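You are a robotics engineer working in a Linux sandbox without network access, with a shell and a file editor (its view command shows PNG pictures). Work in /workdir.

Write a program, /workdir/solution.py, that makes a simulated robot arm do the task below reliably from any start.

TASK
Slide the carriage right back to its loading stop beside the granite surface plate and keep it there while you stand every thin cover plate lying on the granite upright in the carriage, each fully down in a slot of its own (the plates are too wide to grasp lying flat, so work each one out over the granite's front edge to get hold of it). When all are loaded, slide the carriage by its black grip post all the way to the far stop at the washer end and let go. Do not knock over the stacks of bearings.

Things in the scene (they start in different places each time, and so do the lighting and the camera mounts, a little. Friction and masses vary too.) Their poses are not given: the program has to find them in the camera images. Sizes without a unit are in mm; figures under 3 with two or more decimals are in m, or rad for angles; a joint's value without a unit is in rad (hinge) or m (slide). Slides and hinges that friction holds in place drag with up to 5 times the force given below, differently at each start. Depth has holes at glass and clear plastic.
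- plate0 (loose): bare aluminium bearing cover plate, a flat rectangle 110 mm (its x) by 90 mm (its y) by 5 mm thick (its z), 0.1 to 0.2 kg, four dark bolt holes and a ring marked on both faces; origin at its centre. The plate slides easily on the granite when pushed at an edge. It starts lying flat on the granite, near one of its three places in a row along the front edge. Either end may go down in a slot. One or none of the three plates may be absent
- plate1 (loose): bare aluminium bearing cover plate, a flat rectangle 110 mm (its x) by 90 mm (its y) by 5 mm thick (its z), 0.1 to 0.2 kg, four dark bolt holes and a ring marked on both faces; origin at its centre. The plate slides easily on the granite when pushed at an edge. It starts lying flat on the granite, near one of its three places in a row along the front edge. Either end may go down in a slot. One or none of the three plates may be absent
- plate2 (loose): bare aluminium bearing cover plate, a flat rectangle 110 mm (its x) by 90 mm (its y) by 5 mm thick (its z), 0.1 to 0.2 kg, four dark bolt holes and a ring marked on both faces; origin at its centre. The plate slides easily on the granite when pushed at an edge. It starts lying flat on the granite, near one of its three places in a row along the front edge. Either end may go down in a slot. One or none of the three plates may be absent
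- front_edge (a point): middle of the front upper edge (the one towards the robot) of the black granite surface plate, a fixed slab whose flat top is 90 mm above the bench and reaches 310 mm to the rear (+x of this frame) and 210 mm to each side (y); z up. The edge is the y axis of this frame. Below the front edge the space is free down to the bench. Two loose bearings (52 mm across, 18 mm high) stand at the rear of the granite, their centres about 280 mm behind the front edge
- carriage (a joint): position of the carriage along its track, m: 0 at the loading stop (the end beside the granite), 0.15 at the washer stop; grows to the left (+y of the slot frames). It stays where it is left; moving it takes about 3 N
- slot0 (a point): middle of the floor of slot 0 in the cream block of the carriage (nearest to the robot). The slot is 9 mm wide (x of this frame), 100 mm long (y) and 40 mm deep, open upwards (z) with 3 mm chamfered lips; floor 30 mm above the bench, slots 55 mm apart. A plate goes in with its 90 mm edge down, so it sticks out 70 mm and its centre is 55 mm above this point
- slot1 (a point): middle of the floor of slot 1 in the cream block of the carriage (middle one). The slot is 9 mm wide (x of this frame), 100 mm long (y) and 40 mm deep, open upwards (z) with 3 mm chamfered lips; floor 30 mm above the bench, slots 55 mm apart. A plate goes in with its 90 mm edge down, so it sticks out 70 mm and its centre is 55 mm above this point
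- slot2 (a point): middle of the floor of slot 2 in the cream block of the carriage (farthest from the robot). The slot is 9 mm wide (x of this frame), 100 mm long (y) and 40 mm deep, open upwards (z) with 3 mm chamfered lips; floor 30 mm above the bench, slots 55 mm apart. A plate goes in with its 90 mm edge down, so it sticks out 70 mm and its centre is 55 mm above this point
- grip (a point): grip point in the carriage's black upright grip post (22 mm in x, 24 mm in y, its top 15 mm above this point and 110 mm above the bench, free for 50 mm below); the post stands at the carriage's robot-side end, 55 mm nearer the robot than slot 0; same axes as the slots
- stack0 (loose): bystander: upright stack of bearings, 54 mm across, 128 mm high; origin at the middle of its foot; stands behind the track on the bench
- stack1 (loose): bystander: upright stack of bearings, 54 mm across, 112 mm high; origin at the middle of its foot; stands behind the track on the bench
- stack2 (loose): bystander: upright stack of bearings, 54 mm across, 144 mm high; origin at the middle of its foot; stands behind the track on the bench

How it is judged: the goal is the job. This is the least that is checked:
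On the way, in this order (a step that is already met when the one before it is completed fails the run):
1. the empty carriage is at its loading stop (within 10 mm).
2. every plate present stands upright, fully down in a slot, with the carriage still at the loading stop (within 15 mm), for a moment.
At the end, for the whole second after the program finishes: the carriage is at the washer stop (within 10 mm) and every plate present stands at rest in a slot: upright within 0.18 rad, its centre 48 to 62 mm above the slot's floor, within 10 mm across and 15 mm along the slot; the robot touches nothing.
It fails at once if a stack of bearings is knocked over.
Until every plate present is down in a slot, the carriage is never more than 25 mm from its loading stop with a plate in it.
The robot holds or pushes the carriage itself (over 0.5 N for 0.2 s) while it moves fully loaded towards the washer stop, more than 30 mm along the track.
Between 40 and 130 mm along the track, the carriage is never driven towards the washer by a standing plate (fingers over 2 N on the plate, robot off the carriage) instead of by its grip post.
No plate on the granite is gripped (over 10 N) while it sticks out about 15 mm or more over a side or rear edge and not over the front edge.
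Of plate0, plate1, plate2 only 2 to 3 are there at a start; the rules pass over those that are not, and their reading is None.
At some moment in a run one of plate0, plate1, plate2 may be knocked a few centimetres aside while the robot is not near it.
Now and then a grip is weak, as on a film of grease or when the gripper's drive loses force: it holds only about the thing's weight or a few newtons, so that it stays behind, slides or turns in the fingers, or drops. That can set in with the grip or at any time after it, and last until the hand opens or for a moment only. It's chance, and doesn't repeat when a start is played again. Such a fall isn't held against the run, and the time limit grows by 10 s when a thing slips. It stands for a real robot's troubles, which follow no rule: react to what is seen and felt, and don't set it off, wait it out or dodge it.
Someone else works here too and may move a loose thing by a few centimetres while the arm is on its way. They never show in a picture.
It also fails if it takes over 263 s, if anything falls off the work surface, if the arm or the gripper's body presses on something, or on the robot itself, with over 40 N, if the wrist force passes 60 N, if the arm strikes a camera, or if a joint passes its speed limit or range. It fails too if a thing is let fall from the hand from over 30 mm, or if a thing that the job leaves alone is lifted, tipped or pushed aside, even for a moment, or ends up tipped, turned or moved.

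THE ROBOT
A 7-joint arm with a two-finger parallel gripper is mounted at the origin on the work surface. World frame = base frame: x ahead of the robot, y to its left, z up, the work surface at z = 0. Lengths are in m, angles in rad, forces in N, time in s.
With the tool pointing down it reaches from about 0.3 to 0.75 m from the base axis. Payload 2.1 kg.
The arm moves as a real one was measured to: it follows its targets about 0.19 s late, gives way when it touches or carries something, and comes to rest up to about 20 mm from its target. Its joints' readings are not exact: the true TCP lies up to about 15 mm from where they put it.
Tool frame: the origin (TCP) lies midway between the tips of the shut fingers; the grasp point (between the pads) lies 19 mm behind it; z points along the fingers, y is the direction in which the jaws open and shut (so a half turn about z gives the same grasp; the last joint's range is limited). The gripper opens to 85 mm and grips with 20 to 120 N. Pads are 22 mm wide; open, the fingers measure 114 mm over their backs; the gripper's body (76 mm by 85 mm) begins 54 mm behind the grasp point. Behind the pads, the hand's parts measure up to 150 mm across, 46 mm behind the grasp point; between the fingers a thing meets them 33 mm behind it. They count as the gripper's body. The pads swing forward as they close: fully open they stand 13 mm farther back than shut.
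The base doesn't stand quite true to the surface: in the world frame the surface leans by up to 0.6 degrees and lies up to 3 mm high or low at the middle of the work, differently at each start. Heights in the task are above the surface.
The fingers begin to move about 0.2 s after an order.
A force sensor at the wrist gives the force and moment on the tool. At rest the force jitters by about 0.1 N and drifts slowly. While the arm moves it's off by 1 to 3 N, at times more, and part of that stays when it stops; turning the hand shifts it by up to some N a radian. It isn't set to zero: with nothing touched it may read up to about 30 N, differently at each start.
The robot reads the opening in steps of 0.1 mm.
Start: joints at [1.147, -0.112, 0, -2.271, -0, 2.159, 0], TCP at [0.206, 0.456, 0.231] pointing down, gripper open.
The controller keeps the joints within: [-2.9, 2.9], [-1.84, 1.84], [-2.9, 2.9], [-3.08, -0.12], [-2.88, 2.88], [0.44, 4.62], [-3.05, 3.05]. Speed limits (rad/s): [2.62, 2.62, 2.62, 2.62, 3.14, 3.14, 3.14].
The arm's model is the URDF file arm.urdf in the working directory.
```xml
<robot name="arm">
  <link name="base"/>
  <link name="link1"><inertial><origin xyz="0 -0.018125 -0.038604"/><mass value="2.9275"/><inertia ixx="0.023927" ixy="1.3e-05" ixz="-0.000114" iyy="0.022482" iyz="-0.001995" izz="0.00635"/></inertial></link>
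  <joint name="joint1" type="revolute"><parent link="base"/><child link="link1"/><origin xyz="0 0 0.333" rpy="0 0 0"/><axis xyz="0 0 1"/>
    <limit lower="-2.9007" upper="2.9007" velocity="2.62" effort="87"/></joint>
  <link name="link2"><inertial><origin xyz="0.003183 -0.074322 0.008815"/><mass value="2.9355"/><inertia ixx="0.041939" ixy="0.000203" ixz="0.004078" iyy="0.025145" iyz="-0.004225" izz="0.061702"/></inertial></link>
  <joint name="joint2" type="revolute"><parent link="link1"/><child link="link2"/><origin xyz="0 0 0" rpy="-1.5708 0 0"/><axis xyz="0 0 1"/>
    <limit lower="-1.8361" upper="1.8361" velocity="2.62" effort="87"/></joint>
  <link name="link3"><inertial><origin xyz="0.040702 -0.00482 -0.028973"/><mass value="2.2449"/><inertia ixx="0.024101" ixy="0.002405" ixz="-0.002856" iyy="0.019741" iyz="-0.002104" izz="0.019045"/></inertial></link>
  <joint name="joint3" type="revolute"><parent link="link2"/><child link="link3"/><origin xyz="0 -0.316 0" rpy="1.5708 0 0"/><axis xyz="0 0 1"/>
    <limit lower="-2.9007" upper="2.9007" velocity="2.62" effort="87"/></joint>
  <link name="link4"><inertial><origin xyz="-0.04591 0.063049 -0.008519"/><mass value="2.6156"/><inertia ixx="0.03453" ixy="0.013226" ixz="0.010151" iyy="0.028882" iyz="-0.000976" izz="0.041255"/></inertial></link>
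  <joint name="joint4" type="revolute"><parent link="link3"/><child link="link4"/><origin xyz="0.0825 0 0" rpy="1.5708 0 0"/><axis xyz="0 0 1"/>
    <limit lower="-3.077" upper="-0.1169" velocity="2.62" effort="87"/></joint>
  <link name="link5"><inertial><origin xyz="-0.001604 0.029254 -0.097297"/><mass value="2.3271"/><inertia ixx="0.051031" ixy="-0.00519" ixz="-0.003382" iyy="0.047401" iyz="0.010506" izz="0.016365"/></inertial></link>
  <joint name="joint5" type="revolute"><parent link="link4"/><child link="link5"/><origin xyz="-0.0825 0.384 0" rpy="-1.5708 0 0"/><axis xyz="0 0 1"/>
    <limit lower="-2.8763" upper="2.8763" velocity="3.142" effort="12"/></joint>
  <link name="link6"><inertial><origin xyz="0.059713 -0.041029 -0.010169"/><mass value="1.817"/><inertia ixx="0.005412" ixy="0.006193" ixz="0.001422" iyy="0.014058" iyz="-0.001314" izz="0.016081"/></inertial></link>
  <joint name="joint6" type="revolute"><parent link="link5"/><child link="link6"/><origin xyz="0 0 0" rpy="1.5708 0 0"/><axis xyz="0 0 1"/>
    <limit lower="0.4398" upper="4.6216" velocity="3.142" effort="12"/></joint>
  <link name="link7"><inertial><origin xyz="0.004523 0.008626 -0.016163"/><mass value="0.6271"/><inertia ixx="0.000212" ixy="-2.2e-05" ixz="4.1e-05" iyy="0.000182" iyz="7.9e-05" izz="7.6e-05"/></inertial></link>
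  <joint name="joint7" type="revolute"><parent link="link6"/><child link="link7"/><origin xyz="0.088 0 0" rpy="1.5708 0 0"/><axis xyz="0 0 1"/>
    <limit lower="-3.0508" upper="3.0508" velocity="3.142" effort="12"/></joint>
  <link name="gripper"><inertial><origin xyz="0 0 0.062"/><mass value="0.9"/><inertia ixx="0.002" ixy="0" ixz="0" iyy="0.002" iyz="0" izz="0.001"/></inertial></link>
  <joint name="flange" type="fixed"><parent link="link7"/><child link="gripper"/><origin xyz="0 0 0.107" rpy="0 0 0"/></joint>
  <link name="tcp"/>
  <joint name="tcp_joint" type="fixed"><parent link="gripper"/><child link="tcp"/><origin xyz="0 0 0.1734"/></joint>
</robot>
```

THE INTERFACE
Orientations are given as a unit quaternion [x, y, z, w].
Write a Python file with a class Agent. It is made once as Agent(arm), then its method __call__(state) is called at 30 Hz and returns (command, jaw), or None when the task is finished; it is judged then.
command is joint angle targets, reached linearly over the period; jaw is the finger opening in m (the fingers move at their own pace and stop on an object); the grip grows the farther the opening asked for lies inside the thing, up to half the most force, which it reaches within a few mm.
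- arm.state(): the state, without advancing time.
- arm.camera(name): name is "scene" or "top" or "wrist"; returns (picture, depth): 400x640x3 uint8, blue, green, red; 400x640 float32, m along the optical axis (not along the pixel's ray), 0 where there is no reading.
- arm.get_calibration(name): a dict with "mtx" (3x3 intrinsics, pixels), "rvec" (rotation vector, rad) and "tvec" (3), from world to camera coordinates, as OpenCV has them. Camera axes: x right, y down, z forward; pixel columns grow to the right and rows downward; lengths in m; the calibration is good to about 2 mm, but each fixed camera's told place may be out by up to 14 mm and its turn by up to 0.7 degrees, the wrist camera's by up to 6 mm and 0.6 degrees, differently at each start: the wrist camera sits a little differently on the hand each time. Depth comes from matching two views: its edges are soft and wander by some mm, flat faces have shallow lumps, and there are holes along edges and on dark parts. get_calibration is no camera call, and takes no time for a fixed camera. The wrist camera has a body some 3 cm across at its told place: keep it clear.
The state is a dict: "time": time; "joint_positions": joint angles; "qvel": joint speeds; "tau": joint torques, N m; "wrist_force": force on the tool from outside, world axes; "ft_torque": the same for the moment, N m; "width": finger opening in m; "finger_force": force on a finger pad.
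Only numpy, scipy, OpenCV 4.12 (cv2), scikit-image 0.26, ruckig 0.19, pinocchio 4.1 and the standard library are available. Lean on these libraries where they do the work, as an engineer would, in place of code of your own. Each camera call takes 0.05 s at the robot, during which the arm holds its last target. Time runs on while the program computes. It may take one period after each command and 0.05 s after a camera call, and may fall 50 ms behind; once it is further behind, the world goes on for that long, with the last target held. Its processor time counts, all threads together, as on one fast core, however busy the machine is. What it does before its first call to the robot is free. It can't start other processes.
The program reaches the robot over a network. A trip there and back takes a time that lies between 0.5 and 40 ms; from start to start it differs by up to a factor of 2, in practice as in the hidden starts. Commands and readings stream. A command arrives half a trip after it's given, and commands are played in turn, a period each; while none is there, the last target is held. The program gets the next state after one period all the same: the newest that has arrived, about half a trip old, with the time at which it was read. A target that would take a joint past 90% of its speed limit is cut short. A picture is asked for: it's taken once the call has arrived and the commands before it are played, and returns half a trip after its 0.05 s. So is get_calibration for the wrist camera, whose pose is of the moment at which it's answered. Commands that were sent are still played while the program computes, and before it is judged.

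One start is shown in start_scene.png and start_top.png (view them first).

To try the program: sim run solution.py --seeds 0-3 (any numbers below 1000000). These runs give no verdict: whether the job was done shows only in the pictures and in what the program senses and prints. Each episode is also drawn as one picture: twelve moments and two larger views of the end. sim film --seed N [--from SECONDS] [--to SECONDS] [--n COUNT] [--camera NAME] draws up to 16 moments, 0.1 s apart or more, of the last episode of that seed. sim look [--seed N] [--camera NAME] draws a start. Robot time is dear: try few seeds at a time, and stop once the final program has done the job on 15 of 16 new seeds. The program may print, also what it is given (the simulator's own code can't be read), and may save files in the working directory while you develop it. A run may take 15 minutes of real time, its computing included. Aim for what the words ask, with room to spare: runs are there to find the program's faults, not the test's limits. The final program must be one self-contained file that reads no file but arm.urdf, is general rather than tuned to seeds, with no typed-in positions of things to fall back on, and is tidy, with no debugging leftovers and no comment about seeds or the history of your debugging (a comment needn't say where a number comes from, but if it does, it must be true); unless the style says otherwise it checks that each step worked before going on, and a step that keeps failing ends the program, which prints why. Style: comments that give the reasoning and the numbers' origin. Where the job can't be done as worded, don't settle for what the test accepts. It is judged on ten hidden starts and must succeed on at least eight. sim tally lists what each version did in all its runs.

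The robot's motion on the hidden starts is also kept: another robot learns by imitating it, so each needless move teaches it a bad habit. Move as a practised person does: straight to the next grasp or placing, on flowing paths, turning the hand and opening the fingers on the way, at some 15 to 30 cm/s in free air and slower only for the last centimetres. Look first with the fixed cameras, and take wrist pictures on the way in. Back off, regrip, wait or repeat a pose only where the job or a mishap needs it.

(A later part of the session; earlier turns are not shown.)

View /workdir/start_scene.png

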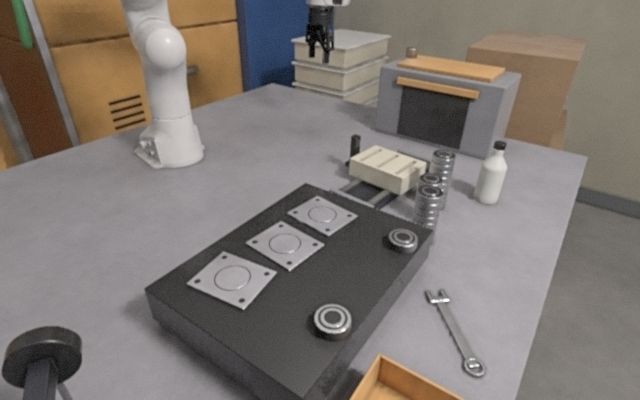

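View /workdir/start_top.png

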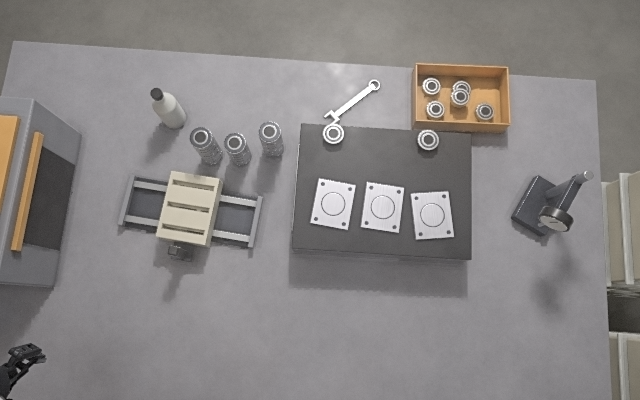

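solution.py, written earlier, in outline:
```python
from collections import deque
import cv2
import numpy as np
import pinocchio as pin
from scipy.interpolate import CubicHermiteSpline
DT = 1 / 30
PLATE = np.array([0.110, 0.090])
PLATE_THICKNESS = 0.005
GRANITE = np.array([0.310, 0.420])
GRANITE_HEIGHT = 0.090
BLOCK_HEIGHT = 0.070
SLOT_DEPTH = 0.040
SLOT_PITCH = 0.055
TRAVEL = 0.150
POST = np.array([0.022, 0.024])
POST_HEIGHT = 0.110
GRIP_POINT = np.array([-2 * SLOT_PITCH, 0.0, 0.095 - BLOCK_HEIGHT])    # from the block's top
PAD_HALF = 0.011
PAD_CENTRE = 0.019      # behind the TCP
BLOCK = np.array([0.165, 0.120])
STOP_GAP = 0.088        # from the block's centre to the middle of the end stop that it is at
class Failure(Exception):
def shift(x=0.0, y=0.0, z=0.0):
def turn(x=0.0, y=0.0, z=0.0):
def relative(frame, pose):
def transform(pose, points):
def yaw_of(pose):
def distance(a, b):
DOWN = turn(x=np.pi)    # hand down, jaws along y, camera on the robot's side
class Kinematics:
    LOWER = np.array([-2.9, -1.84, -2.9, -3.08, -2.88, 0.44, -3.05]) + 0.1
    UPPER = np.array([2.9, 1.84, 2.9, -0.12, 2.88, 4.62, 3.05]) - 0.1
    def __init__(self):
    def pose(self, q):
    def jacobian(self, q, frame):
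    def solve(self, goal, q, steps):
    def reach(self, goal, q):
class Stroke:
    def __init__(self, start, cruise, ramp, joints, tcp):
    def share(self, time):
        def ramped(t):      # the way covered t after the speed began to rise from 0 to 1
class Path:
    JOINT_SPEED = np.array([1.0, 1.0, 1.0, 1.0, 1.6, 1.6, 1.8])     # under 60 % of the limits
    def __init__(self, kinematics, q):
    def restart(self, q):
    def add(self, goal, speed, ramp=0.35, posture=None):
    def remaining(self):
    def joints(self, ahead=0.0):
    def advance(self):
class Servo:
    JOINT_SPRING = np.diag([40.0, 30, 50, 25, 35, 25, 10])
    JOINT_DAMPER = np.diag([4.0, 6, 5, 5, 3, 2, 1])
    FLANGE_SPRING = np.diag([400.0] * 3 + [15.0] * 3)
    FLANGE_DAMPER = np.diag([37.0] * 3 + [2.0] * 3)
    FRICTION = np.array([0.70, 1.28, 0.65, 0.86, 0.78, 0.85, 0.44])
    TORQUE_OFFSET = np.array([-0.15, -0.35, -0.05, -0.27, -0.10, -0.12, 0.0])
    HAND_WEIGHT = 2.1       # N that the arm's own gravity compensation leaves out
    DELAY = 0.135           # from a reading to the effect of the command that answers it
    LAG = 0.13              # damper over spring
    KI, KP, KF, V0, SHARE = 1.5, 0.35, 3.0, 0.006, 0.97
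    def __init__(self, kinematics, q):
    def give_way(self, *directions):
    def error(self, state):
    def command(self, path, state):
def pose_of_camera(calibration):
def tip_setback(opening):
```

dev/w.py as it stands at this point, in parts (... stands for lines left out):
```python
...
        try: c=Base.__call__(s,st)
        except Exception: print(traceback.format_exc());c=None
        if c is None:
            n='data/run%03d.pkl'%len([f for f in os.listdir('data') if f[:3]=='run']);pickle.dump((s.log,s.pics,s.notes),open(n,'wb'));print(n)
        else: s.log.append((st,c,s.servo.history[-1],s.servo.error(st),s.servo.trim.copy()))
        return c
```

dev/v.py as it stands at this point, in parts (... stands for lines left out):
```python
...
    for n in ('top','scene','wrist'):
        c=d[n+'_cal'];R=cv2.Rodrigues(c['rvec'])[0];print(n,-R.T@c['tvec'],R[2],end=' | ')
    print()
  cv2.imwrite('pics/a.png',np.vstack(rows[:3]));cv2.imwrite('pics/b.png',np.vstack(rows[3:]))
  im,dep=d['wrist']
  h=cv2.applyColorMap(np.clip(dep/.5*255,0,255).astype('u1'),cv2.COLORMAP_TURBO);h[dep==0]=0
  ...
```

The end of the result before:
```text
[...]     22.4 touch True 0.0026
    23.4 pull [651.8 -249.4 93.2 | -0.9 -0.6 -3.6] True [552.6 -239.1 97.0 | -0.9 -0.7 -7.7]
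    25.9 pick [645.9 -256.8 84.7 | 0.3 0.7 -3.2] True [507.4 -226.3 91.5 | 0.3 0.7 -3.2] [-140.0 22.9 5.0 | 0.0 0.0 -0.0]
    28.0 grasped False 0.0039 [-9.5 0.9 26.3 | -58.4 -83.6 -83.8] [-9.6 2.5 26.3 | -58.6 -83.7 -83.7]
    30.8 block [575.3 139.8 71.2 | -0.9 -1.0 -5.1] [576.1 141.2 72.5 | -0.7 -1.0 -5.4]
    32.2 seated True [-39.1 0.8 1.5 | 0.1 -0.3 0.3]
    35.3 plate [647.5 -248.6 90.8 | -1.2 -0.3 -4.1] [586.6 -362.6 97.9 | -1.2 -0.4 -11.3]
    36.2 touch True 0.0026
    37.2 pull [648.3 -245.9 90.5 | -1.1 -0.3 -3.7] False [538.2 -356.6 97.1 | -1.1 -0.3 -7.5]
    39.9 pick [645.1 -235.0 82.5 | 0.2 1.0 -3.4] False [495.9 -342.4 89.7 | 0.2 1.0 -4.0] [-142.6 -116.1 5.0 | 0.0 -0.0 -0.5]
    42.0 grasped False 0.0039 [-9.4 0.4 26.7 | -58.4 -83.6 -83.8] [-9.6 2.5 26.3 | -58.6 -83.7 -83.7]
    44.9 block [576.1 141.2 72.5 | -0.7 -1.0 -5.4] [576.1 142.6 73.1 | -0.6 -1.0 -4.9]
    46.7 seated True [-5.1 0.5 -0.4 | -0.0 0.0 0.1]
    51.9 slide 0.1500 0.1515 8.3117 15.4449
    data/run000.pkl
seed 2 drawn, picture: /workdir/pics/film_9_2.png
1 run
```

View /workdir/pics/film_9_2.png

```bash
cd /workdir; cat > dev/pv.py <<'E'
import sys,pickle;sys.path.insert(0,'.')
from solution import *
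np.set_printoptions(precision=2,suppress=True,linewidth=200)
kin=Kinematics()
def load(n): return pickle.load(open('data/run%03d.pkl'%int(n),'rb'))
def view(p):
    v=View(p['im'],p['d'],p['K'],p['pose']);v.depth=p['d'];return v
def trace(log,a,b,step=1):
    for st,c,h,e,tr in log[::step]:
        if a<=st['time']<=b:
            q=st['joint_positions'];print('%.2f'%st['time'],kin.pose(q)[:3,3]*1e3,'ref',kin.pose(h[1])[:3,3]*1e3,'e',kin.jacobian(q,kin.tcp)[:3]@e*1e3,'F',st['wrist_force'].round(1),st['ft_torque'],'w %.1f ff %.1f'%(st['width']*1e3,st['finger_force']))
if __name__=='__main__':
    log,pics,notes=load(sys.argv[1])
    if sys.argv[2]=='t': trace(log,float(sys.argv[3]),float(sys.argv[4]),int(sys.argv[5]) if len(sys.argv)>5 else 1)
    else:
        ims=[]
        for p in pics:
            if float(sys.argv[3])<=p['a']['time']<=float(sys.argv[4]):
                im=p['im'].copy();cv2.putText(im,'%.1f'%p['a']['time'],(5,20),0,.7,(0,0,255),2);ims.append(im)
        while len(ims)%3: ims.append(ims[0]*0)
        cv2.imwrite('pics/a.png',np.vstack([np.hstack(ims[i:i+3]) for i in range(0,len(ims),3)]))
E
python dev/pv.py 0 p 0 34; python dev/pv.py 0 t 30.5 33; echo;  python dev/pv.py 0 t 7.3 10 2; echo; python dev/pv.py 0 t 12.8 15 2
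```

View /workdir/pics/a.png

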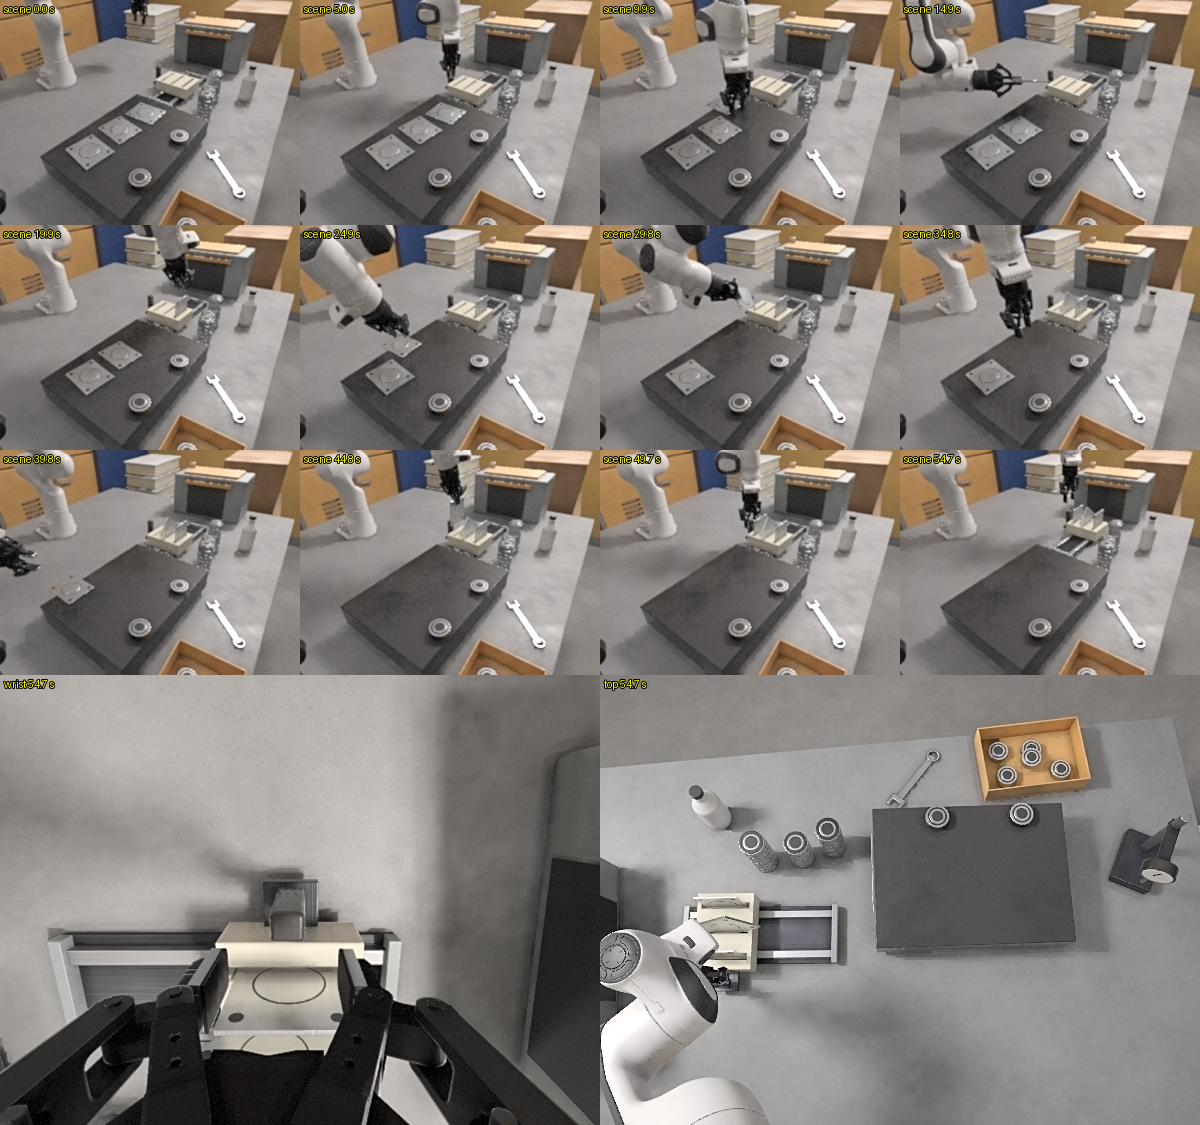

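```text
30.50 [563.82 100.57 203.41] ref [568.93 117.85 204.88] e [ 0.41 -0.91 -0.68] F [-0.  -1.8 -9.2] [-0.58  0.07 -0.04] w 3.8 ff 65.1
30.53 [565.3  106.09 204.11] ref [569.83 121.34 205.29] e [ 0.37 -0.87 -0.73] F [-0.2 -0.5 -9.9] [-0.54  0.1  -0.05] w 3.8 ff 65.1
30.57 [566.63 111.19 204.73] ref [570.56 124.17 205.63] e [ 0.37 -0.82 -0.74] F [ 0.2 -1.7 -9.8] [-0.51  0.11 -0.04] w 3.8 ff 65.1
30.60 [567.79 115.79 205.26] ref [571.13 126.38 205.89] e [ 0.41 -0.76 -0.71] F [ 0.9 -0.4 -9.9] [-0.46  0.13 -0.04] w 3.8 ff 65.1
30.63 [568.74 119.82 205.7 ] ref [571.55 127.99 206.08] e [ 0.51 -0.72 -0.67] F [-0.9 -1.1 -8.9] [-0.45  0.14 -0.03] w 3.8 ff 65.0
30.67 [569.47 123.23 206.05] ref [571.83 129.08 206.21] e [ 0.67 -0.7  -0.61] F [-0.7 -0.7 -8.4] [-0.45  0.15 -0.02] w 3.8 ff 65.0
30.70 [569.98 126.01 206.31] ref [571.99 129.72 206.28] e [ 0.88 -0.7  -0.54] F [-1.5 -0.9 -8.9] [-0.44  0.15 -0.02] w 3.8 ff 65.0
30.73 [570.3  128.19 206.5 ] ref [572.26 130.77 206.39] e [ 1.11 -0.73 -0.48] F [-0.4 -0.9 -8.2] [-0.43  0.16 -0.02] w 3.8 ff 65.0
30.85 [570.29 131.71 206.79] ref [572.25 130.74 206.21] e [ 1.84 -1.46 -0.46] F [-0.4 -1.4 -9.3] [-0.48  0.2  -0.02] w 3.8 ff 65.0
30.88 [570.2 131.8 206.8] ref [572.24 130.74 205.76] e [ 1.99 -1.31 -0.47] F [-0.  -1.6 -9.3] [-0.48  0.19 -0.03] w 3.8 ff 65.0
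30.92 [570.16 131.65 206.79] ref [572.27 130.86 204.95] e [ 2.1  -0.92 -0.46] F [-0.2 -2.5 -9.3] [-0.55  0.21 -0.03] w 3.8 ff 65.0
30.95 [570.2  131.52 206.73] ref [572.32 131.13 203.69] e [ 2.11 -0.55 -0.41] F [-0.2 -2.4 -9.1] [-0.54  0.17 -0.05] w 3.8 ff 65.1
30.98 [570.2  131.46 206.55] ref [572.4  131.55 201.96] e [ 2.05 -0.73 -0.29] F [-0.5 -2.5 -8.6] [-0.54  0.18 -0.02] w 3.8 ff 65.1
31.02 [570.19 131.62 206.14] ref [572.52 132.11 199.77] e [ 2.03 -1.03  0.19] F [-0.1 -2.6 -8.6] [-0.52  0.2  -0.02] w 3.8 ff 65.1
31.05 [570.26 131.93 205.39] ref [572.66 132.79 197.16] e [ 1.96 -1.32  0.5 ] F [ 0.2 -2.3 -8.8] [-0.53  0.19 -0.04] w 3.8 ff 65.1
31.08 [570.41 132.32 204.21] ref [572.82 133.58 194.24] e [ 1.84 -1.51  0.66] F [-0.1 -2.4 -8.3] [-0.54  0.19 -0.04] w 3.8 ff 65.1
31.12 [570.61 132.8  202.54] ref [573.   134.43 191.11] e [ 1.73 -1.58  0.6 ] F [ 0.2 -2.5 -8.4] [-0.54  0.2  -0.03] w 3.8 ff 65.1
31.15 [570.84 133.39 200.42] ref [573.18 135.3  187.9 ] e [ 1.6  -1.62  0.56] F [ 0.  -1.9 -8.6] [-0.53  0.19 -0.04] w 3.8 ff 65.1
31.18 [571.11 134.06 197.9 ] ref [573.36 136.18 184.69] e [ 1.48 -1.63  0.56] F [-0.5 -2.6 -8.9] [-0.53  0.19 -0.04] w 3.8 ff 65.1
31.22 [571.4  134.79 195.07] ref [573.54 137.06 181.48] e [ 1.34 -1.6   0.59] F [-0.1 -2.4 -9. ] [-0.53  0.2  -0.03] w 3.8 ff 65.1
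31.25 [571.71 135.56 192.04] ref [573.73 137.94 178.28] e [ 1.19 -1.56  0.61] F [ 0.1 -2.5 -8.9] [-0.52  0.19 -0.01] w 3.8 ff 65.1
31.28 [572.04 136.36 188.92] ref [573.91 138.81 175.12] e [ 1.05 -1.51  0.59] F [ 0.  -2.3 -9.5] [-0.55  0.19 -0.01] w 3.8 ff 65.1
31.32 [572.35 137.18 185.76] ref [574.08 139.63 172.15] e [ 0.91 -1.45  0.55] F [ 0.1 -3.2 -8.6] [-0.54  0.19 -0.03] w 3.8 ff 65.1
31.35 [572.65 138.02 182.58] ref [574.23 140.37 169.49] e [ 0.8  -1.4   0.51] F [-0.4 -2.8 -8.9] [-0.55  0.19 -0.03] w 3.8 ff 65.1
31.38 [572.92 138.86 179.41] ref [574.36 141.   167.22] e [ 0.71 -1.36  0.46] F [ 0.  -2.2 -8.6] [-0.55  0.19 -0.03] w 3.8 ff 65.1
31.42 [573.18 139.7  176.31] ref [574.47 141.5  165.41] e [ 0.63 -1.33  0.4 ] F [-0.7 -2.4 -8.6] [-0.55  0.17 -0.03] w 3.8 ff 65.1
31.45 [573.43 140.49 173.39] ref [574.54 141.86 164.08] e [ 0.56 -1.29  0.32] F [ 0.3 -2.  -9.5] [-0.56  0.21 -0.03] w 3.8 ff 65.1
31.48 [573.66 141.2  170.75] ref [574.6  142.11 163.18] e [ 0.48 -1.25  0.24] F [ -0.2  -1.7 -10.1] [-0.55  0.21 -0.04] w 3.8 ff 65.1
31.52 [573.87 141.8  168.48] ref [574.63 142.24 162.59] e [ 0.41 -1.21  0.17] F [  0.1  -1.8 -10. ] [-0.55  0.21 -0.04] w 3.8 ff 65.1
31.55 [574.05 142.27 166.64] ref [574.64 142.29 162.13] e [ 0.34 -1.15  0.11] F [ -0.6  -1.8 -10.5] [-0.56  0.21 -0.04] w 3.8 ff 65.1
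31.58 [574.19 142.6  165.25] ref [574.65 142.3  161.65] e [ 0.29 -1.04 -0.09] F [-0.3 -2.2 -9.9] [-0.54  0.21 -0.04] w 3.8 ff 65.1
31.62 [574.3  142.78 164.26] ref [574.66 142.29 160.99] e [ 0.26 -0.86 -0.35] F [-0.3 -2.  -9.4] [-0.55  0.2  -0.02] w 3.8 ff 65.1
31.65 [574.38 142.82 163.57] ref [574.67 142.28 160.16] e [ 0.23 -0.67 -0.47] F [ 0.3 -1.9 -8.9] [-0.54  0.21 -0.03] w 3.8 ff 65.1
31.68 [574.42 142.77 163.01] ref [574.69 142.27 159.21] e [ 0.21 -0.5  -0.42] F [-0.  -2.2 -8.8] [-0.55  0.18 -0.02] w 3.8 ff 65.1
31.72 [574.45 142.71 162.44] ref [574.71 142.25 158.21] e [ 0.19 -0.41 -0.26] F [-0.1 -1.7 -8.7] [-0.54  0.18 -0.03] w 3.8 ff 65.1
31.75 [574.46 142.66 161.77] ref [574.72 142.24 157.21] e [ 0.19 -0.36 -0.08] F [ 0.3 -2.5 -8.8] [-0.52  0.18 -0.01] w 3.8 ff 65.1
31.78 [574.46 142.58 160.96] ref [574.74 142.23 156.21] e [ 0.2  -0.29  0.04] F [-0.2 -2.  -8.6] [-0.55  0.18 -0.03] w 3.8 ff 65.1
31.82 [574.46 142.5  160.04] ref [574.76 142.22 155.21] e [ 0.21 -0.22  0.09] F [ 0.4 -2.2 -8.9] [-0.55  0.19 -0.02] w 3.8 ff 65.1
31.85 [574.47 142.43 159.08] ref [574.77 142.2  154.21] e [ 0.22 -0.16  0.08] F [ 0.2 -1.6 -9.3] [-0.55  0.21 -0.02] w 3.8 ff 65.1
31.88 [574.48 142.38 158.1 ] ref [574.79 142.19 153.21] e [ 0.23 -0.13  0.06] F [-0.1 -1.7 -9.2] [-0.56  0.19 -0.01] w 3.8 ff 65.1
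31.92 [574.47 142.37 157.12] ref [574.8  142.18 152.21] e [ 0.25 -0.13  0.04] F [-0.1 -1.9 -9.1] [-0.55  0.19 -0.03] w 3.8 ff 65.1
31.95 [574.48 142.38 156.14] ref [574.82 142.16 151.21] e [ 0.26 -0.15  0.02] F [-0.6 -2.  -9.3] [-0.55  0.2  -0.02] w 3.8 ff 65.1
31.98 [574.48 142.41 155.17] ref [574.84 142.15 150.19] e [ 0.28 -0.2  -0.01] F [-0.7 -2.4 -7.3] [-0.47  0.26 -0.  ] w 3.8 ff 65.5
32.02 [574.8  142.45 154.75] ref [574.86 142.14 149.02] e [-0.03 -0.25 -0.6 ] F [-1.3 -2.7 -3.3] [0.08 0.49 0.12] w 3.8 ff 66.0
32.05 [575.1  142.63 154.91] ref [574.88 142.12 147.6 ] e [-0.31 -0.45 -1.75] F [-0.5 -2.3 -6. ] [-0.28  0.26 -0.  ] w 3.8 ff 65.6
32.08 [575.39 142.72 154.99] ref [574.91 142.1  145.86] e [-0.58 -0.55 -2.84] F [-0.5 -2.3 -7.1] [-0.34  0.2  -0.02] w 3.8 ff 65.5
32.12 [575.63 142.74 154.87] ref [574.94 142.07 143.77] e [-0.79 -0.58 -3.66] F [-1.  -2.7 -5.6] [-0.28  0.27  0.  ] w 3.8 ff 65.7
32.15 [575.87 142.74 154.68] ref [574.98 142.04 141.38] e [-1.02 -0.59 -4.46] F [-1.  -3.1 -3.2] [-0.11  0.35  0.06] w 3.8 ff 66.0
32.18 [576.19 142.74 154.52] ref [576.34 142.73 150.62] e [-1.31 -0.61 -5.44] F [-1.5 -3.3 -1.4] [0.   0.49 0.11] w 3.8 ff 66.3
32.30 [576.42 142.25 153.96] ref [576.31 142.73 151.5 ] e [-1.22 -0.11 -9.47] F [-3.1 -4.6  3.1] [0.33 1.06 0.35] w 3.8 ff 66.9
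32.33 [576.39 142.06 153.82] ref [576.28 142.73 152.19] e [-0.82  0.27 -7.32] F [-2.8 -4.3  3. ] [0.42 1.   0.32] w 3.8 ff 66.9
32.37 [576.35 141.92 153.72] ref [576.26 142.74 152.71] e [-0.4   0.59 -5.22] F [-2.8 -4.3  2.8] [0.45 0.99 0.34] w 3.8 ff 67.0
32.40 [576.52 141.77 153.99] ref [576.25 142.74 153.12] e [-0.2   0.93 -3.48] F [-2.5 -2.4 -3.3] [0.67 0.89 0.31] w 3.8 ff 66.1
32.43 [576.58 142.12 154.44] ref [576.23 142.74 153.44] e [-0.27  0.6  -2.99] F [-3.3 -2.2 -6.4] [-0.2   1.    0.32] w 3.8 ff 65.5
32.47 [576.53 142.64 154.8 ] ref [576.22 142.74 153.68] e [-0.25  0.09 -2.66] F [-2.5 -2.2 -8.3] [-0.57  0.82  0.23] w 3.8 ff 65.2
32.50 [576.39 143.12 154.84] ref [576.22 142.74 153.87] e [-0.13 -0.38 -2.16] F [-1.9 -2.2 -8.6] [-0.55  0.64  0.11] w 4.3 ff 37.9
32.53 [576.27 143.57 154.85] ref [576.21 142.74 154.02] e [-0.03 -0.83 -1.75] F [-0.6 -1.9 -8.1] [-0.44  0.21 -0.03] w 8.6 ff 0.0
32.57 [576.23 143.86 154.95] ref [576.21 142.74 154.2 ] e [-0.   -1.12 -1.53] F [-0.4 -1.7 -7.9] [-0.41  0.23 -0.03] w 13.3 ff 0.0
32.73 [576.21 143.96 154.97] ref [576.2  142.74 155.05] e [-0.01 -1.22 -1.  ] F [-0.5 -2.  -7.7] [-0.45  0.19 -0.04] w 24.1 ff 0.0
32.76 [576.21 143.96 154.97] ref [576.2  142.74 156.39] e [-0.01 -1.22 -1.02] F [-0.5 -2.  -7.8] [-0.44  0.18 -0.04] w 24.1 ff 0.0
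32.79 [576.22 143.96 154.97] ref [576.2  142.74 158.81] e [-0.02 -1.21 -0.98] F [-0.4 -1.9 -8.1] [-0.44  0.19 -0.03] w 24.1 ff 0.0
32.83 [576.26 143.87 155.13] ref [576.2  142.74 162.49] e [-0.06 -1.13 -1.02] F [-0.6 -2.1 -8.8] [-0.45  0.19 -0.03] w 24.1 ff 0.0
32.86 [576.25 143.49 155.73] ref [576.19 142.74 167.4 ] e [-0.05 -0.75 -1.5 ] F [-0.6 -1.8 -9.3] [-0.49  0.22 -0.03] w 24.1 ff 0.0
32.89 [576.26 143.18 157.26] ref [576.19 142.74 173.42] e [-0.06 -0.44 -1.81] F [ -1.   -2.  -10.1] [-0.49  0.22 -0.03] w 24.1 ff 0.0
32.92 [576.33 143.03 159.96] ref [576.19 142.74 180.25] e [-0.14 -0.29 -1.28] F [-0.4 -2.6 -9.8] [-0.49  0.21 -0.02] w 24.1 ff 0.0
32.96 [576.45 143.02 163.92] ref [576.19 142.74 187.51] e [-0.25 -0.28 -0.97] F [ -1.1  -1.8 -10.2] [-0.49  0.22 -0.03] w 24.1 ff 0.0
32.99 [576.56 143.11 169.06] ref [576.19 142.74 194.84] e [-0.36 -0.37 -0.79] F [-0.3 -2.1 -9.9] [-0.48  0.2  -0.03] w 24.1 ff 0.0

7.44 [ 679.42 -109.77  165.63] ref [ 686.48 -120.4   165.26] e [ 0.63 -2.07  0.55] F [-0.6 -4.5 -7.8] [ 0.04 -0.09 -0.04] w 48.0 ff 0.0
7.51 [ 683.05 -114.45  165.01] ref [ 687.39 -121.2   162.36] e [ 0.56 -2.25  1.15] F [-0.3 -3.8 -8.4] [ 0.05 -0.08 -0.04] w 48.0 ff 0.0
7.58 [ 685.12 -116.57  163.74] ref [ 688.03 -121.46  156.84] e [ 0.41 -2.6   2.12] F [-0.6 -3.3 -7.1] [ 0.1  -0.07 -0.01] w 48.0 ff 0.0
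7.64 [ 685.92 -117.32  160.76] ref [ 689.12 -122.14  149.05] e [ 1.06 -3.43  2.79] F [-1.  -2.9 -7. ] [ 0.15 -0.05 -0.01] w 48.0 ff 0.0
7.71 [ 687.13 -118.38  155.79] ref [ 690.58 -123.24  140.11] e [ 0.84 -3.01  1.5 ] F [-1.6 -2.5 -7.6] [ 0.18 -0.01 -0.01] w 48.0 ff 0.0
7.78 [ 688.86 -120.53  148.87] ref [ 692.15 -124.48  131.05] e [ 0.16 -1.53  0.77] F [-1.7 -1.7 -8. ] [ 0.15 -0.03 -0.02] w 48.0 ff 0.0
7.84 [ 690.64 -123.26  140.62] ref [ 693.78 -125.81  122.  ] e [-0.18  0.12  0.12] F [-2.3 -4.  -8.5] [ 0.14 -0.03 -0.  ] w 48.0 ff 0.0
7.91 [ 692.21 -125.86  131.74] ref [ 695.37 -127.12  113.22] e [-0.15  1.46 -0.13] F [-2.1 -3.4 -7.5] [ 0.13 -0.02 -0.01] w 48.0 ff 0.0
7.97 [ 693.53 -127.93  122.49] ref [ 696.68 -128.21  105.52] e [0.16 2.21 0.05] F [-1.7 -3.1 -7.4] [ 0.13 -0.02 -0.03] w 48.0 ff 0.0
8.04 [ 694.65 -129.34  113.36] ref [ 697.53 -128.92   99.55] e [0.62 2.31 0.45] F [-1.5 -2.1 -8. ] [ 0.12 -0.03 -0.02] w 48.0 ff 0.0
8.11 [ 695.55 -129.97  105.22] ref [ 697.93 -129.25   95.62] e [1.04 1.83 0.81] F [-0.4 -2.9 -7.4] [ 0.12 -0.03 -0.01] w 48.0 ff 0.0
8.18 [ 696.24 -129.88   98.89] ref [ 698.02 -129.32   93.26] e [1.26 0.99 0.92] F [-1.3 -3.2 -8.7] [ 0.15 -0.02 -0.01] w 48.0 ff 0.0
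8.24 [ 696.69 -129.39   94.73] ref [ 698.05 -129.35   91.26] e [1.25 0.13 0.68] F [-1.5 -2.5 -8.7] [ 0.18 -0.02 -0.02] w 48.0 ff 0.0
8.31 [ 697.33 -129.36   94.1 ] ref [ 696.76 -129.27   94.01] e [ 0.68  0.05 -0.26] F [-1.2 -2.5 -7.9] [ 0.14 -0.02 -0.01] w 48.0 ff 0.0
8.38 [ 697.63 -129.28   93.84] ref [ 696.   -129.25   94.73] e [ 0.4  -0.05 -1.63] F [-4.  -2.5 -1.9] [ 0.03  0.66 -0.07] w 48.0 ff 3.4
8.44 [ 697.72 -129.29   94.28] ref [ 694.65 -129.21   94.94] e [-0.75  0.02 -0.53] F [-0.7 -3.1 -8.2] [ 0.18 -0.04 -0.03] w 48.0 ff 0.0
8.51 [ 697.05 -129.35   94.57] ref [ 691.87 -129.11   94.89] e [-0.58  0.08 -0.12] F [-1.1 -2.9 -8.1] [ 0.18 -0.05 -0.02] w 48.0 ff 0.0
8.57 [ 695.37 -129.32   94.28] ref [ 687.4  -128.96   94.82] e [0.18 0.08 0.65] F [-0.6 -3.  -8.7] [ 0.17 -0.07 -0.01] w 48.0 ff 0.0
8.64 [ 692.96 -129.34   94.  ] ref [ 681.74 -128.76   94.73] e [0.19 0.19 0.92] F [ 0.2 -3.5 -7.7] [ 0.16 -0.12 -0.  ] w 48.0 ff 0.0
8.71 [ 689.01 -129.28   93.91] ref [ 675.75 -128.55   94.63] e [0.19 0.26 0.93] F [ 0.9 -3.3 -9.1] [ 0.02 -0.51  0.04] w 48.0 ff 0.9
8.78 [ 684.24 -129.29   93.92] ref [ 669.75 -128.34   94.53] e [-0.29  0.45  0.84] F [-0.3 -3.2 -8.2] [ 0.2  -0.19 -0.02] w 48.0 ff 0.3
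8.84 [ 678.71 -129.18   93.87] ref [ 663.76 -128.13   94.43] e [-0.57  0.55  0.79] F [-1.  -3.  -7.4] [ 0.17 -0.18 -0.  ] w 48.0 ff 0.3
8.91 [ 672.76 -128.96   93.83] ref [ 657.76 -127.93   94.34] e [-0.58  0.54  0.74] F [-0.9 -2.8 -8.1] [ 0.2  -0.16 -0.01] w 48.0 ff 0.3
8.97 [ 666.53 -128.68   93.77] ref [ 651.77 -127.72   94.24] e [-0.38  0.46  0.7 ] F [-0.5 -3.1 -8.1] [ 0.17 -0.15 -0.01] w 48.0 ff 0.2
9.04 [ 660.19 -128.34   93.69] ref [ 645.77 -127.51   94.14] e [-0.12  0.34  0.68] F [-0.8 -3.  -8.1] [ 0.18 -0.15 -0.02] w 48.0 ff 0.2
9.11 [ 653.9  -128.02   93.63] ref [ 639.77 -127.3    94.04] e [0.07 0.22 0.64] F [-1.1 -2.9 -8.4] [ 0.16 -0.13 -0.  ] w 48.0 ff 0.2
9.18 [ 647.69 -127.71   93.56] ref [ 633.78 -127.09   93.94] e [0.19 0.13 0.61] F [-0.5 -2.7 -8.9] [ 0.18 -0.12 -0.  ] w 48.0 ff 0.2
9.24 [ 641.57 -127.46   93.51] ref [ 627.78 -126.89   93.84] e [0.22 0.09 0.56] F [-0.4 -2.3 -9. ] [ 0.16 -0.14 -0.01] w 48.0 ff 0.2
9.31 [ 635.51 -127.27   93.49] ref [ 621.79 -126.68   93.75] e [0.21 0.11 0.48] F [-0.5 -2.7 -8.3] [ 0.16 -0.14 -0.02] w 48.0 ff 0.2
9.38 [ 629.47 -127.09   93.46] ref [ 611.52 -126.3    93.56] e [0.2  0.13 0.41] F [-0.7 -2.7 -8. ] [ 0.16 -0.15 -0.02] w 48.0 ff 0.2
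9.52 [ 616.75 -126.65   93.47] ref [ 607.21 -126.14   93.48] e [0.2  0.14 0.2 ] F [-1.5 -3.4 -8.7] [ 0.17 -0.12 -0.01] w 48.0 ff 0.2
9.58 [ 611.74 -126.36   93.77] ref [ 602.24 -125.97   93.4 ] e [ 0.31  0.04 -0.21] F [-0.4 -3.  -8.8] [ 0.18 -0.17 -0.01] w 48.0 ff 0.4
9.65 [ 607.59 -126.08   94.21] ref [ 596.93 -125.79   93.32] e [ 0.13 -0.08 -0.72] F [ 0.  -3.3 -8.1] [ 0.17 -0.2  -0.  ] w 48.0 ff 0.4
9.72 [ 603.27 -125.82   94.36] ref [ 592.15 -125.63   93.25] e [-0.12 -0.18 -0.95] F [ 0.1 -3.  -7.7] [ 0.16 -0.17 -0.01] w 48.0 ff 0.2
9.78 [ 598.61 -125.65   94.19] ref [ 588.72 -125.52   93.19] e [-0.37 -0.19 -0.85] F [-0.9 -3.  -7.8] [ 0.16 -0.25 -0.03] w 48.0 ff 0.5
9.85 [ 594.61 -125.58   94.2 ] ref [ 586.94 -125.46   93.17] e [-0.98 -0.1  -0.93] F [-0.7 -2.7 -8. ] [ 0.17 -0.2  -0.02] w 48.0 ff 0.3
9.92 [ 591.26 -125.49   94.15] ref [ 586.47 -125.45   93.16] e [-1.2  -0.07 -0.93] F [-1.1 -3.3 -8. ] [ 0.18 -0.19 -0.01] w 48.0 ff 0.4
9.98 [ 589.1  -125.39   94.15] ref [ 586.5  -125.45   93.25] e [-1.59 -0.09 -0.97] F [-1.2 -2.9 -7.8] [ 0.16 -0.17 -0.02] w 48.0 ff 0.3

12.86 [ 448.5  -123.36   91.89] ref [ 459.05 -119.34   90.51] e [-0.68 -0.69 -1.26] F [-2.  -1.4 -7.4] [-0.49  1.13  0.02] w 36.0 ff 0.0
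12.93 [ 453.29 -121.32   91.29] ref [ 464.58 -117.02   90.46] e [-0.52 -0.65 -0.73] F [-2.3 -1.9 -7.4] [-0.45  1.14  0.02] w 36.0 ff 0.0
12.99 [ 458.52 -119.26   90.84] ref [ 470.11 -114.7    90.42] e [-0.29 -0.43 -0.32] F [-1.6 -2.1 -7.1] [-0.47  1.13  0.02] w 36.0 ff 0.0
13.06 [ 463.93 -117.12   90.6 ] ref [ 475.59 -112.4    90.37] e [-0.13 -0.23 -0.13] F [-1.4 -2.  -7.3] [-0.47  1.13  0.03] w 36.0 ff 0.0
13.12 [ 469.45 -114.89   90.58] ref [ 480.45 -110.36   90.33] e [-0.09 -0.11 -0.16] F [-1.7 -1.6 -6.9] [-0.47  1.11  0.  ] w 36.0 ff 0.0
13.19 [ 474.97 -112.66   90.7 ] ref [ 483.95 -108.89   90.3 ] e [-0.11 -0.05 -0.32] F [-1.3 -2.5 -7.8] [-0.47  1.11  0.02] w 36.0 ff 0.0
13.26 [ 479.92 -110.66   90.84] ref [ 485.85 -108.09   90.28] e [-0.12  0.03 -0.5 ] F [-1.3 -0.5 -7. ] [-0.49  1.13  0.01] w 36.0 ff 0.0
13.32 [ 483.59 -109.14   90.93] ref [ 486.44 -107.84   90.28] e [-0.1   0.05 -0.62] F [-1.  -1.4 -7.5] [-0.46  1.12  0.01] w 36.0 ff 0.0
13.39 [ 485.66 -108.18   90.96] ref [ 486.48 -107.83   90.28] e [-0.07 -0.03 -0.67] F [-1.  -1.7 -7.5] [-0.47  1.12  0.01] w 36.0 ff 0.0
13.46 [ 486.33 -107.66   91.05] ref [ 486.48 -107.83   90.28] e [ 0.01 -0.24 -0.77] F [-1.6 -2.2 -7.2] [-0.46  1.11  0.  ] w 36.0 ff 0.0
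13.53 [ 486.33 -107.59   91.03] ref [ 486.48 -107.83   90.28] e [ 0.15 -0.24 -0.75] F [-2.  -2.3 -7.3] [-0.47  1.13  0.  ] w 36.0 ff 0.0
13.59 [ 486.33 -107.59   91.03] ref [ 486.48 -107.83   90.28] e [ 0.15 -0.24 -0.75] F [-2.4 -2.5 -7.5] [-0.46  1.13 -0.01] w 36.0 ff 0.0
13.66 [ 486.34 -107.58   91.04] ref [ 486.48 -107.83   90.28] e [ 0.14 -0.25 -0.76] F [-1.9 -2.  -7.4] [-0.49  1.11  0.  ] w 35.5 ff 0.0
13.72 [ 486.33 -107.59   91.03] ref [ 486.48 -107.83   90.28] e [ 0.15 -0.24 -0.75] F [-1.8 -2.1 -7.7] [-0.47  1.12  0.01] w 26.4 ff 0.0
13.79 [ 486.34 -107.59   91.04] ref [ 486.48 -107.83   90.28] e [ 0.14 -0.24 -0.76] F [-1.8 -2.4 -7.7] [-0.49  1.13  0.02] w 16.4 ff 0.0
13.86 [ 486.33 -107.58   91.03] ref [ 486.48 -107.83   90.28] e [ 0.14 -0.25 -0.75] F [-1.7 -2.2 -7.7] [-0.48  1.13  0.01] w 6.5 ff 0.0
13.93 [ 486.62 -107.72   91.79] ref [ 486.48 -107.83   90.28] e [-0.14 -0.11 -1.51] F [-1.2 -1.6 -7.7] [-0.48  1.14  0.05] w 3.9 ff 63.7
13.99 [ 486.61 -107.72   91.77] ref [ 486.48 -107.83   90.81] e [-0.14 -0.12 -1.49] F [-1.9 -1.7 -7.5] [-0.49  1.1   0.03] w 3.9 ff 63.7
14.06 [ 486.61 -107.71   91.77] ref [ 486.51 -107.83   94.21] e [-0.14 -0.12 -1.49] F [-1.7 -2.1 -7.6] [-0.47  1.08  0.02] w 3.9 ff 63.7
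14.12 [ 486.57 -107.78   92.03] ref [ 486.58 -107.84  102.01] e [-0.08 -0.05 -0.84] F [-1.2 -1.8 -9.4] [-0.56  1.38  0.01] w 3.9 ff 63.7
14.19 [ 486.18 -107.95   93.94] ref [ 486.68 -107.85  113.68] e [0.33 0.11 0.36] F [-1.9 -1.8 -9.6] [-0.63  1.6   0.01] w 3.9 ff 63.7
14.26 [ 485.97 -108.1   100.01] ref [ 486.8  -107.86  126.94] e [0.6  0.27 1.14] F [ -1.9  -1.5 -10. ] [-0.65  1.57  0.03] w 3.9 ff 63.7
14.32 [ 486.17 -108.33  110.26] ref [ 486.92 -107.87  140.25] e [0.5  0.49 1.31] F [ -1.   -1.3 -10.1] [-0.62  1.52  0.02] w 3.9 ff 63.7
14.39 [ 486.64 -108.54  122.83] ref [ 487.09 -107.76  152.29] e [0.13 0.69 1.18] F [-1.3 -2.6 -9.4] [-0.59  1.45 -0.  ] w 3.9 ff 63.7
14.46 [ 487.18 -108.65  136.16] ref [ 487.65 -106.95  160.8 ] e [-0.3   0.79  0.97] F [-1.7 -1.5 -8.7] [-0.57  1.4   0.01] w 3.9 ff 63.7
14.53 [ 487.61 -108.36  148.58] ref [ 488.93 -104.89  165.12] e [-0.61  0.51  0.75] F [-2.8 -2.1 -8.3] [-0.55  1.33 -0.03] w 3.9 ff 63.7
14.59 [ 488.08 -107.23  158.01] ref [ 491.15 -101.2   166.59] e [-0.61 -0.02  1.35] F [-2.6 -1.1 -6.7] [-0.55  1.31 -0.02] w 3.9 ff 63.7
14.66 [ 489.18 -104.78  163.74] ref [494.37 -95.83 167.64] e [-0.28 -0.15  1.31] F [-2.  -0.6 -6.9] [-0.59  1.32  0.  ] w 3.9 ff 63.7
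14.72 [ 491.07 -100.61  166.87] ref [498.48 -88.99 168.99] e [-0.07 -0.84 -0.34] F [-2.9 -1.3 -7.5] [-0.69  1.34  0.03] w 3.9 ff 63.8
14.79 [493.99 -94.83 168.58] ref [503.19 -81.16 170.53] e [ 0.24 -1.26 -0.97] F [-3.4 -1.8 -8.2] [-0.78  1.35  0.02] w 3.9 ff 63.8
14.86 [497.58 -87.8  169.83] ref [508.11 -72.95 172.14] e [ 0.83 -1.32 -0.85] F [-2.6 -1.1 -8.9] [-0.89  1.28  0.02] w 3.9 ff 63.7
14.93 [501.7  -80.1  170.82] ref [513.05 -64.74 173.76] e [ 1.51 -1.02 -0.27] F [-4.1 -1.1 -8.5] [-1.01  1.21  0.01] w 3.9 ff 63.7
14.99 [506.13 -72.3  171.6 ] ref [517.98 -56.52 175.37] e [ 2.14 -0.4   0.6 ] F [-3.5 -2.3 -8.7] [-1.09  1.13  0.03] w 3.9 ff 63.7
```

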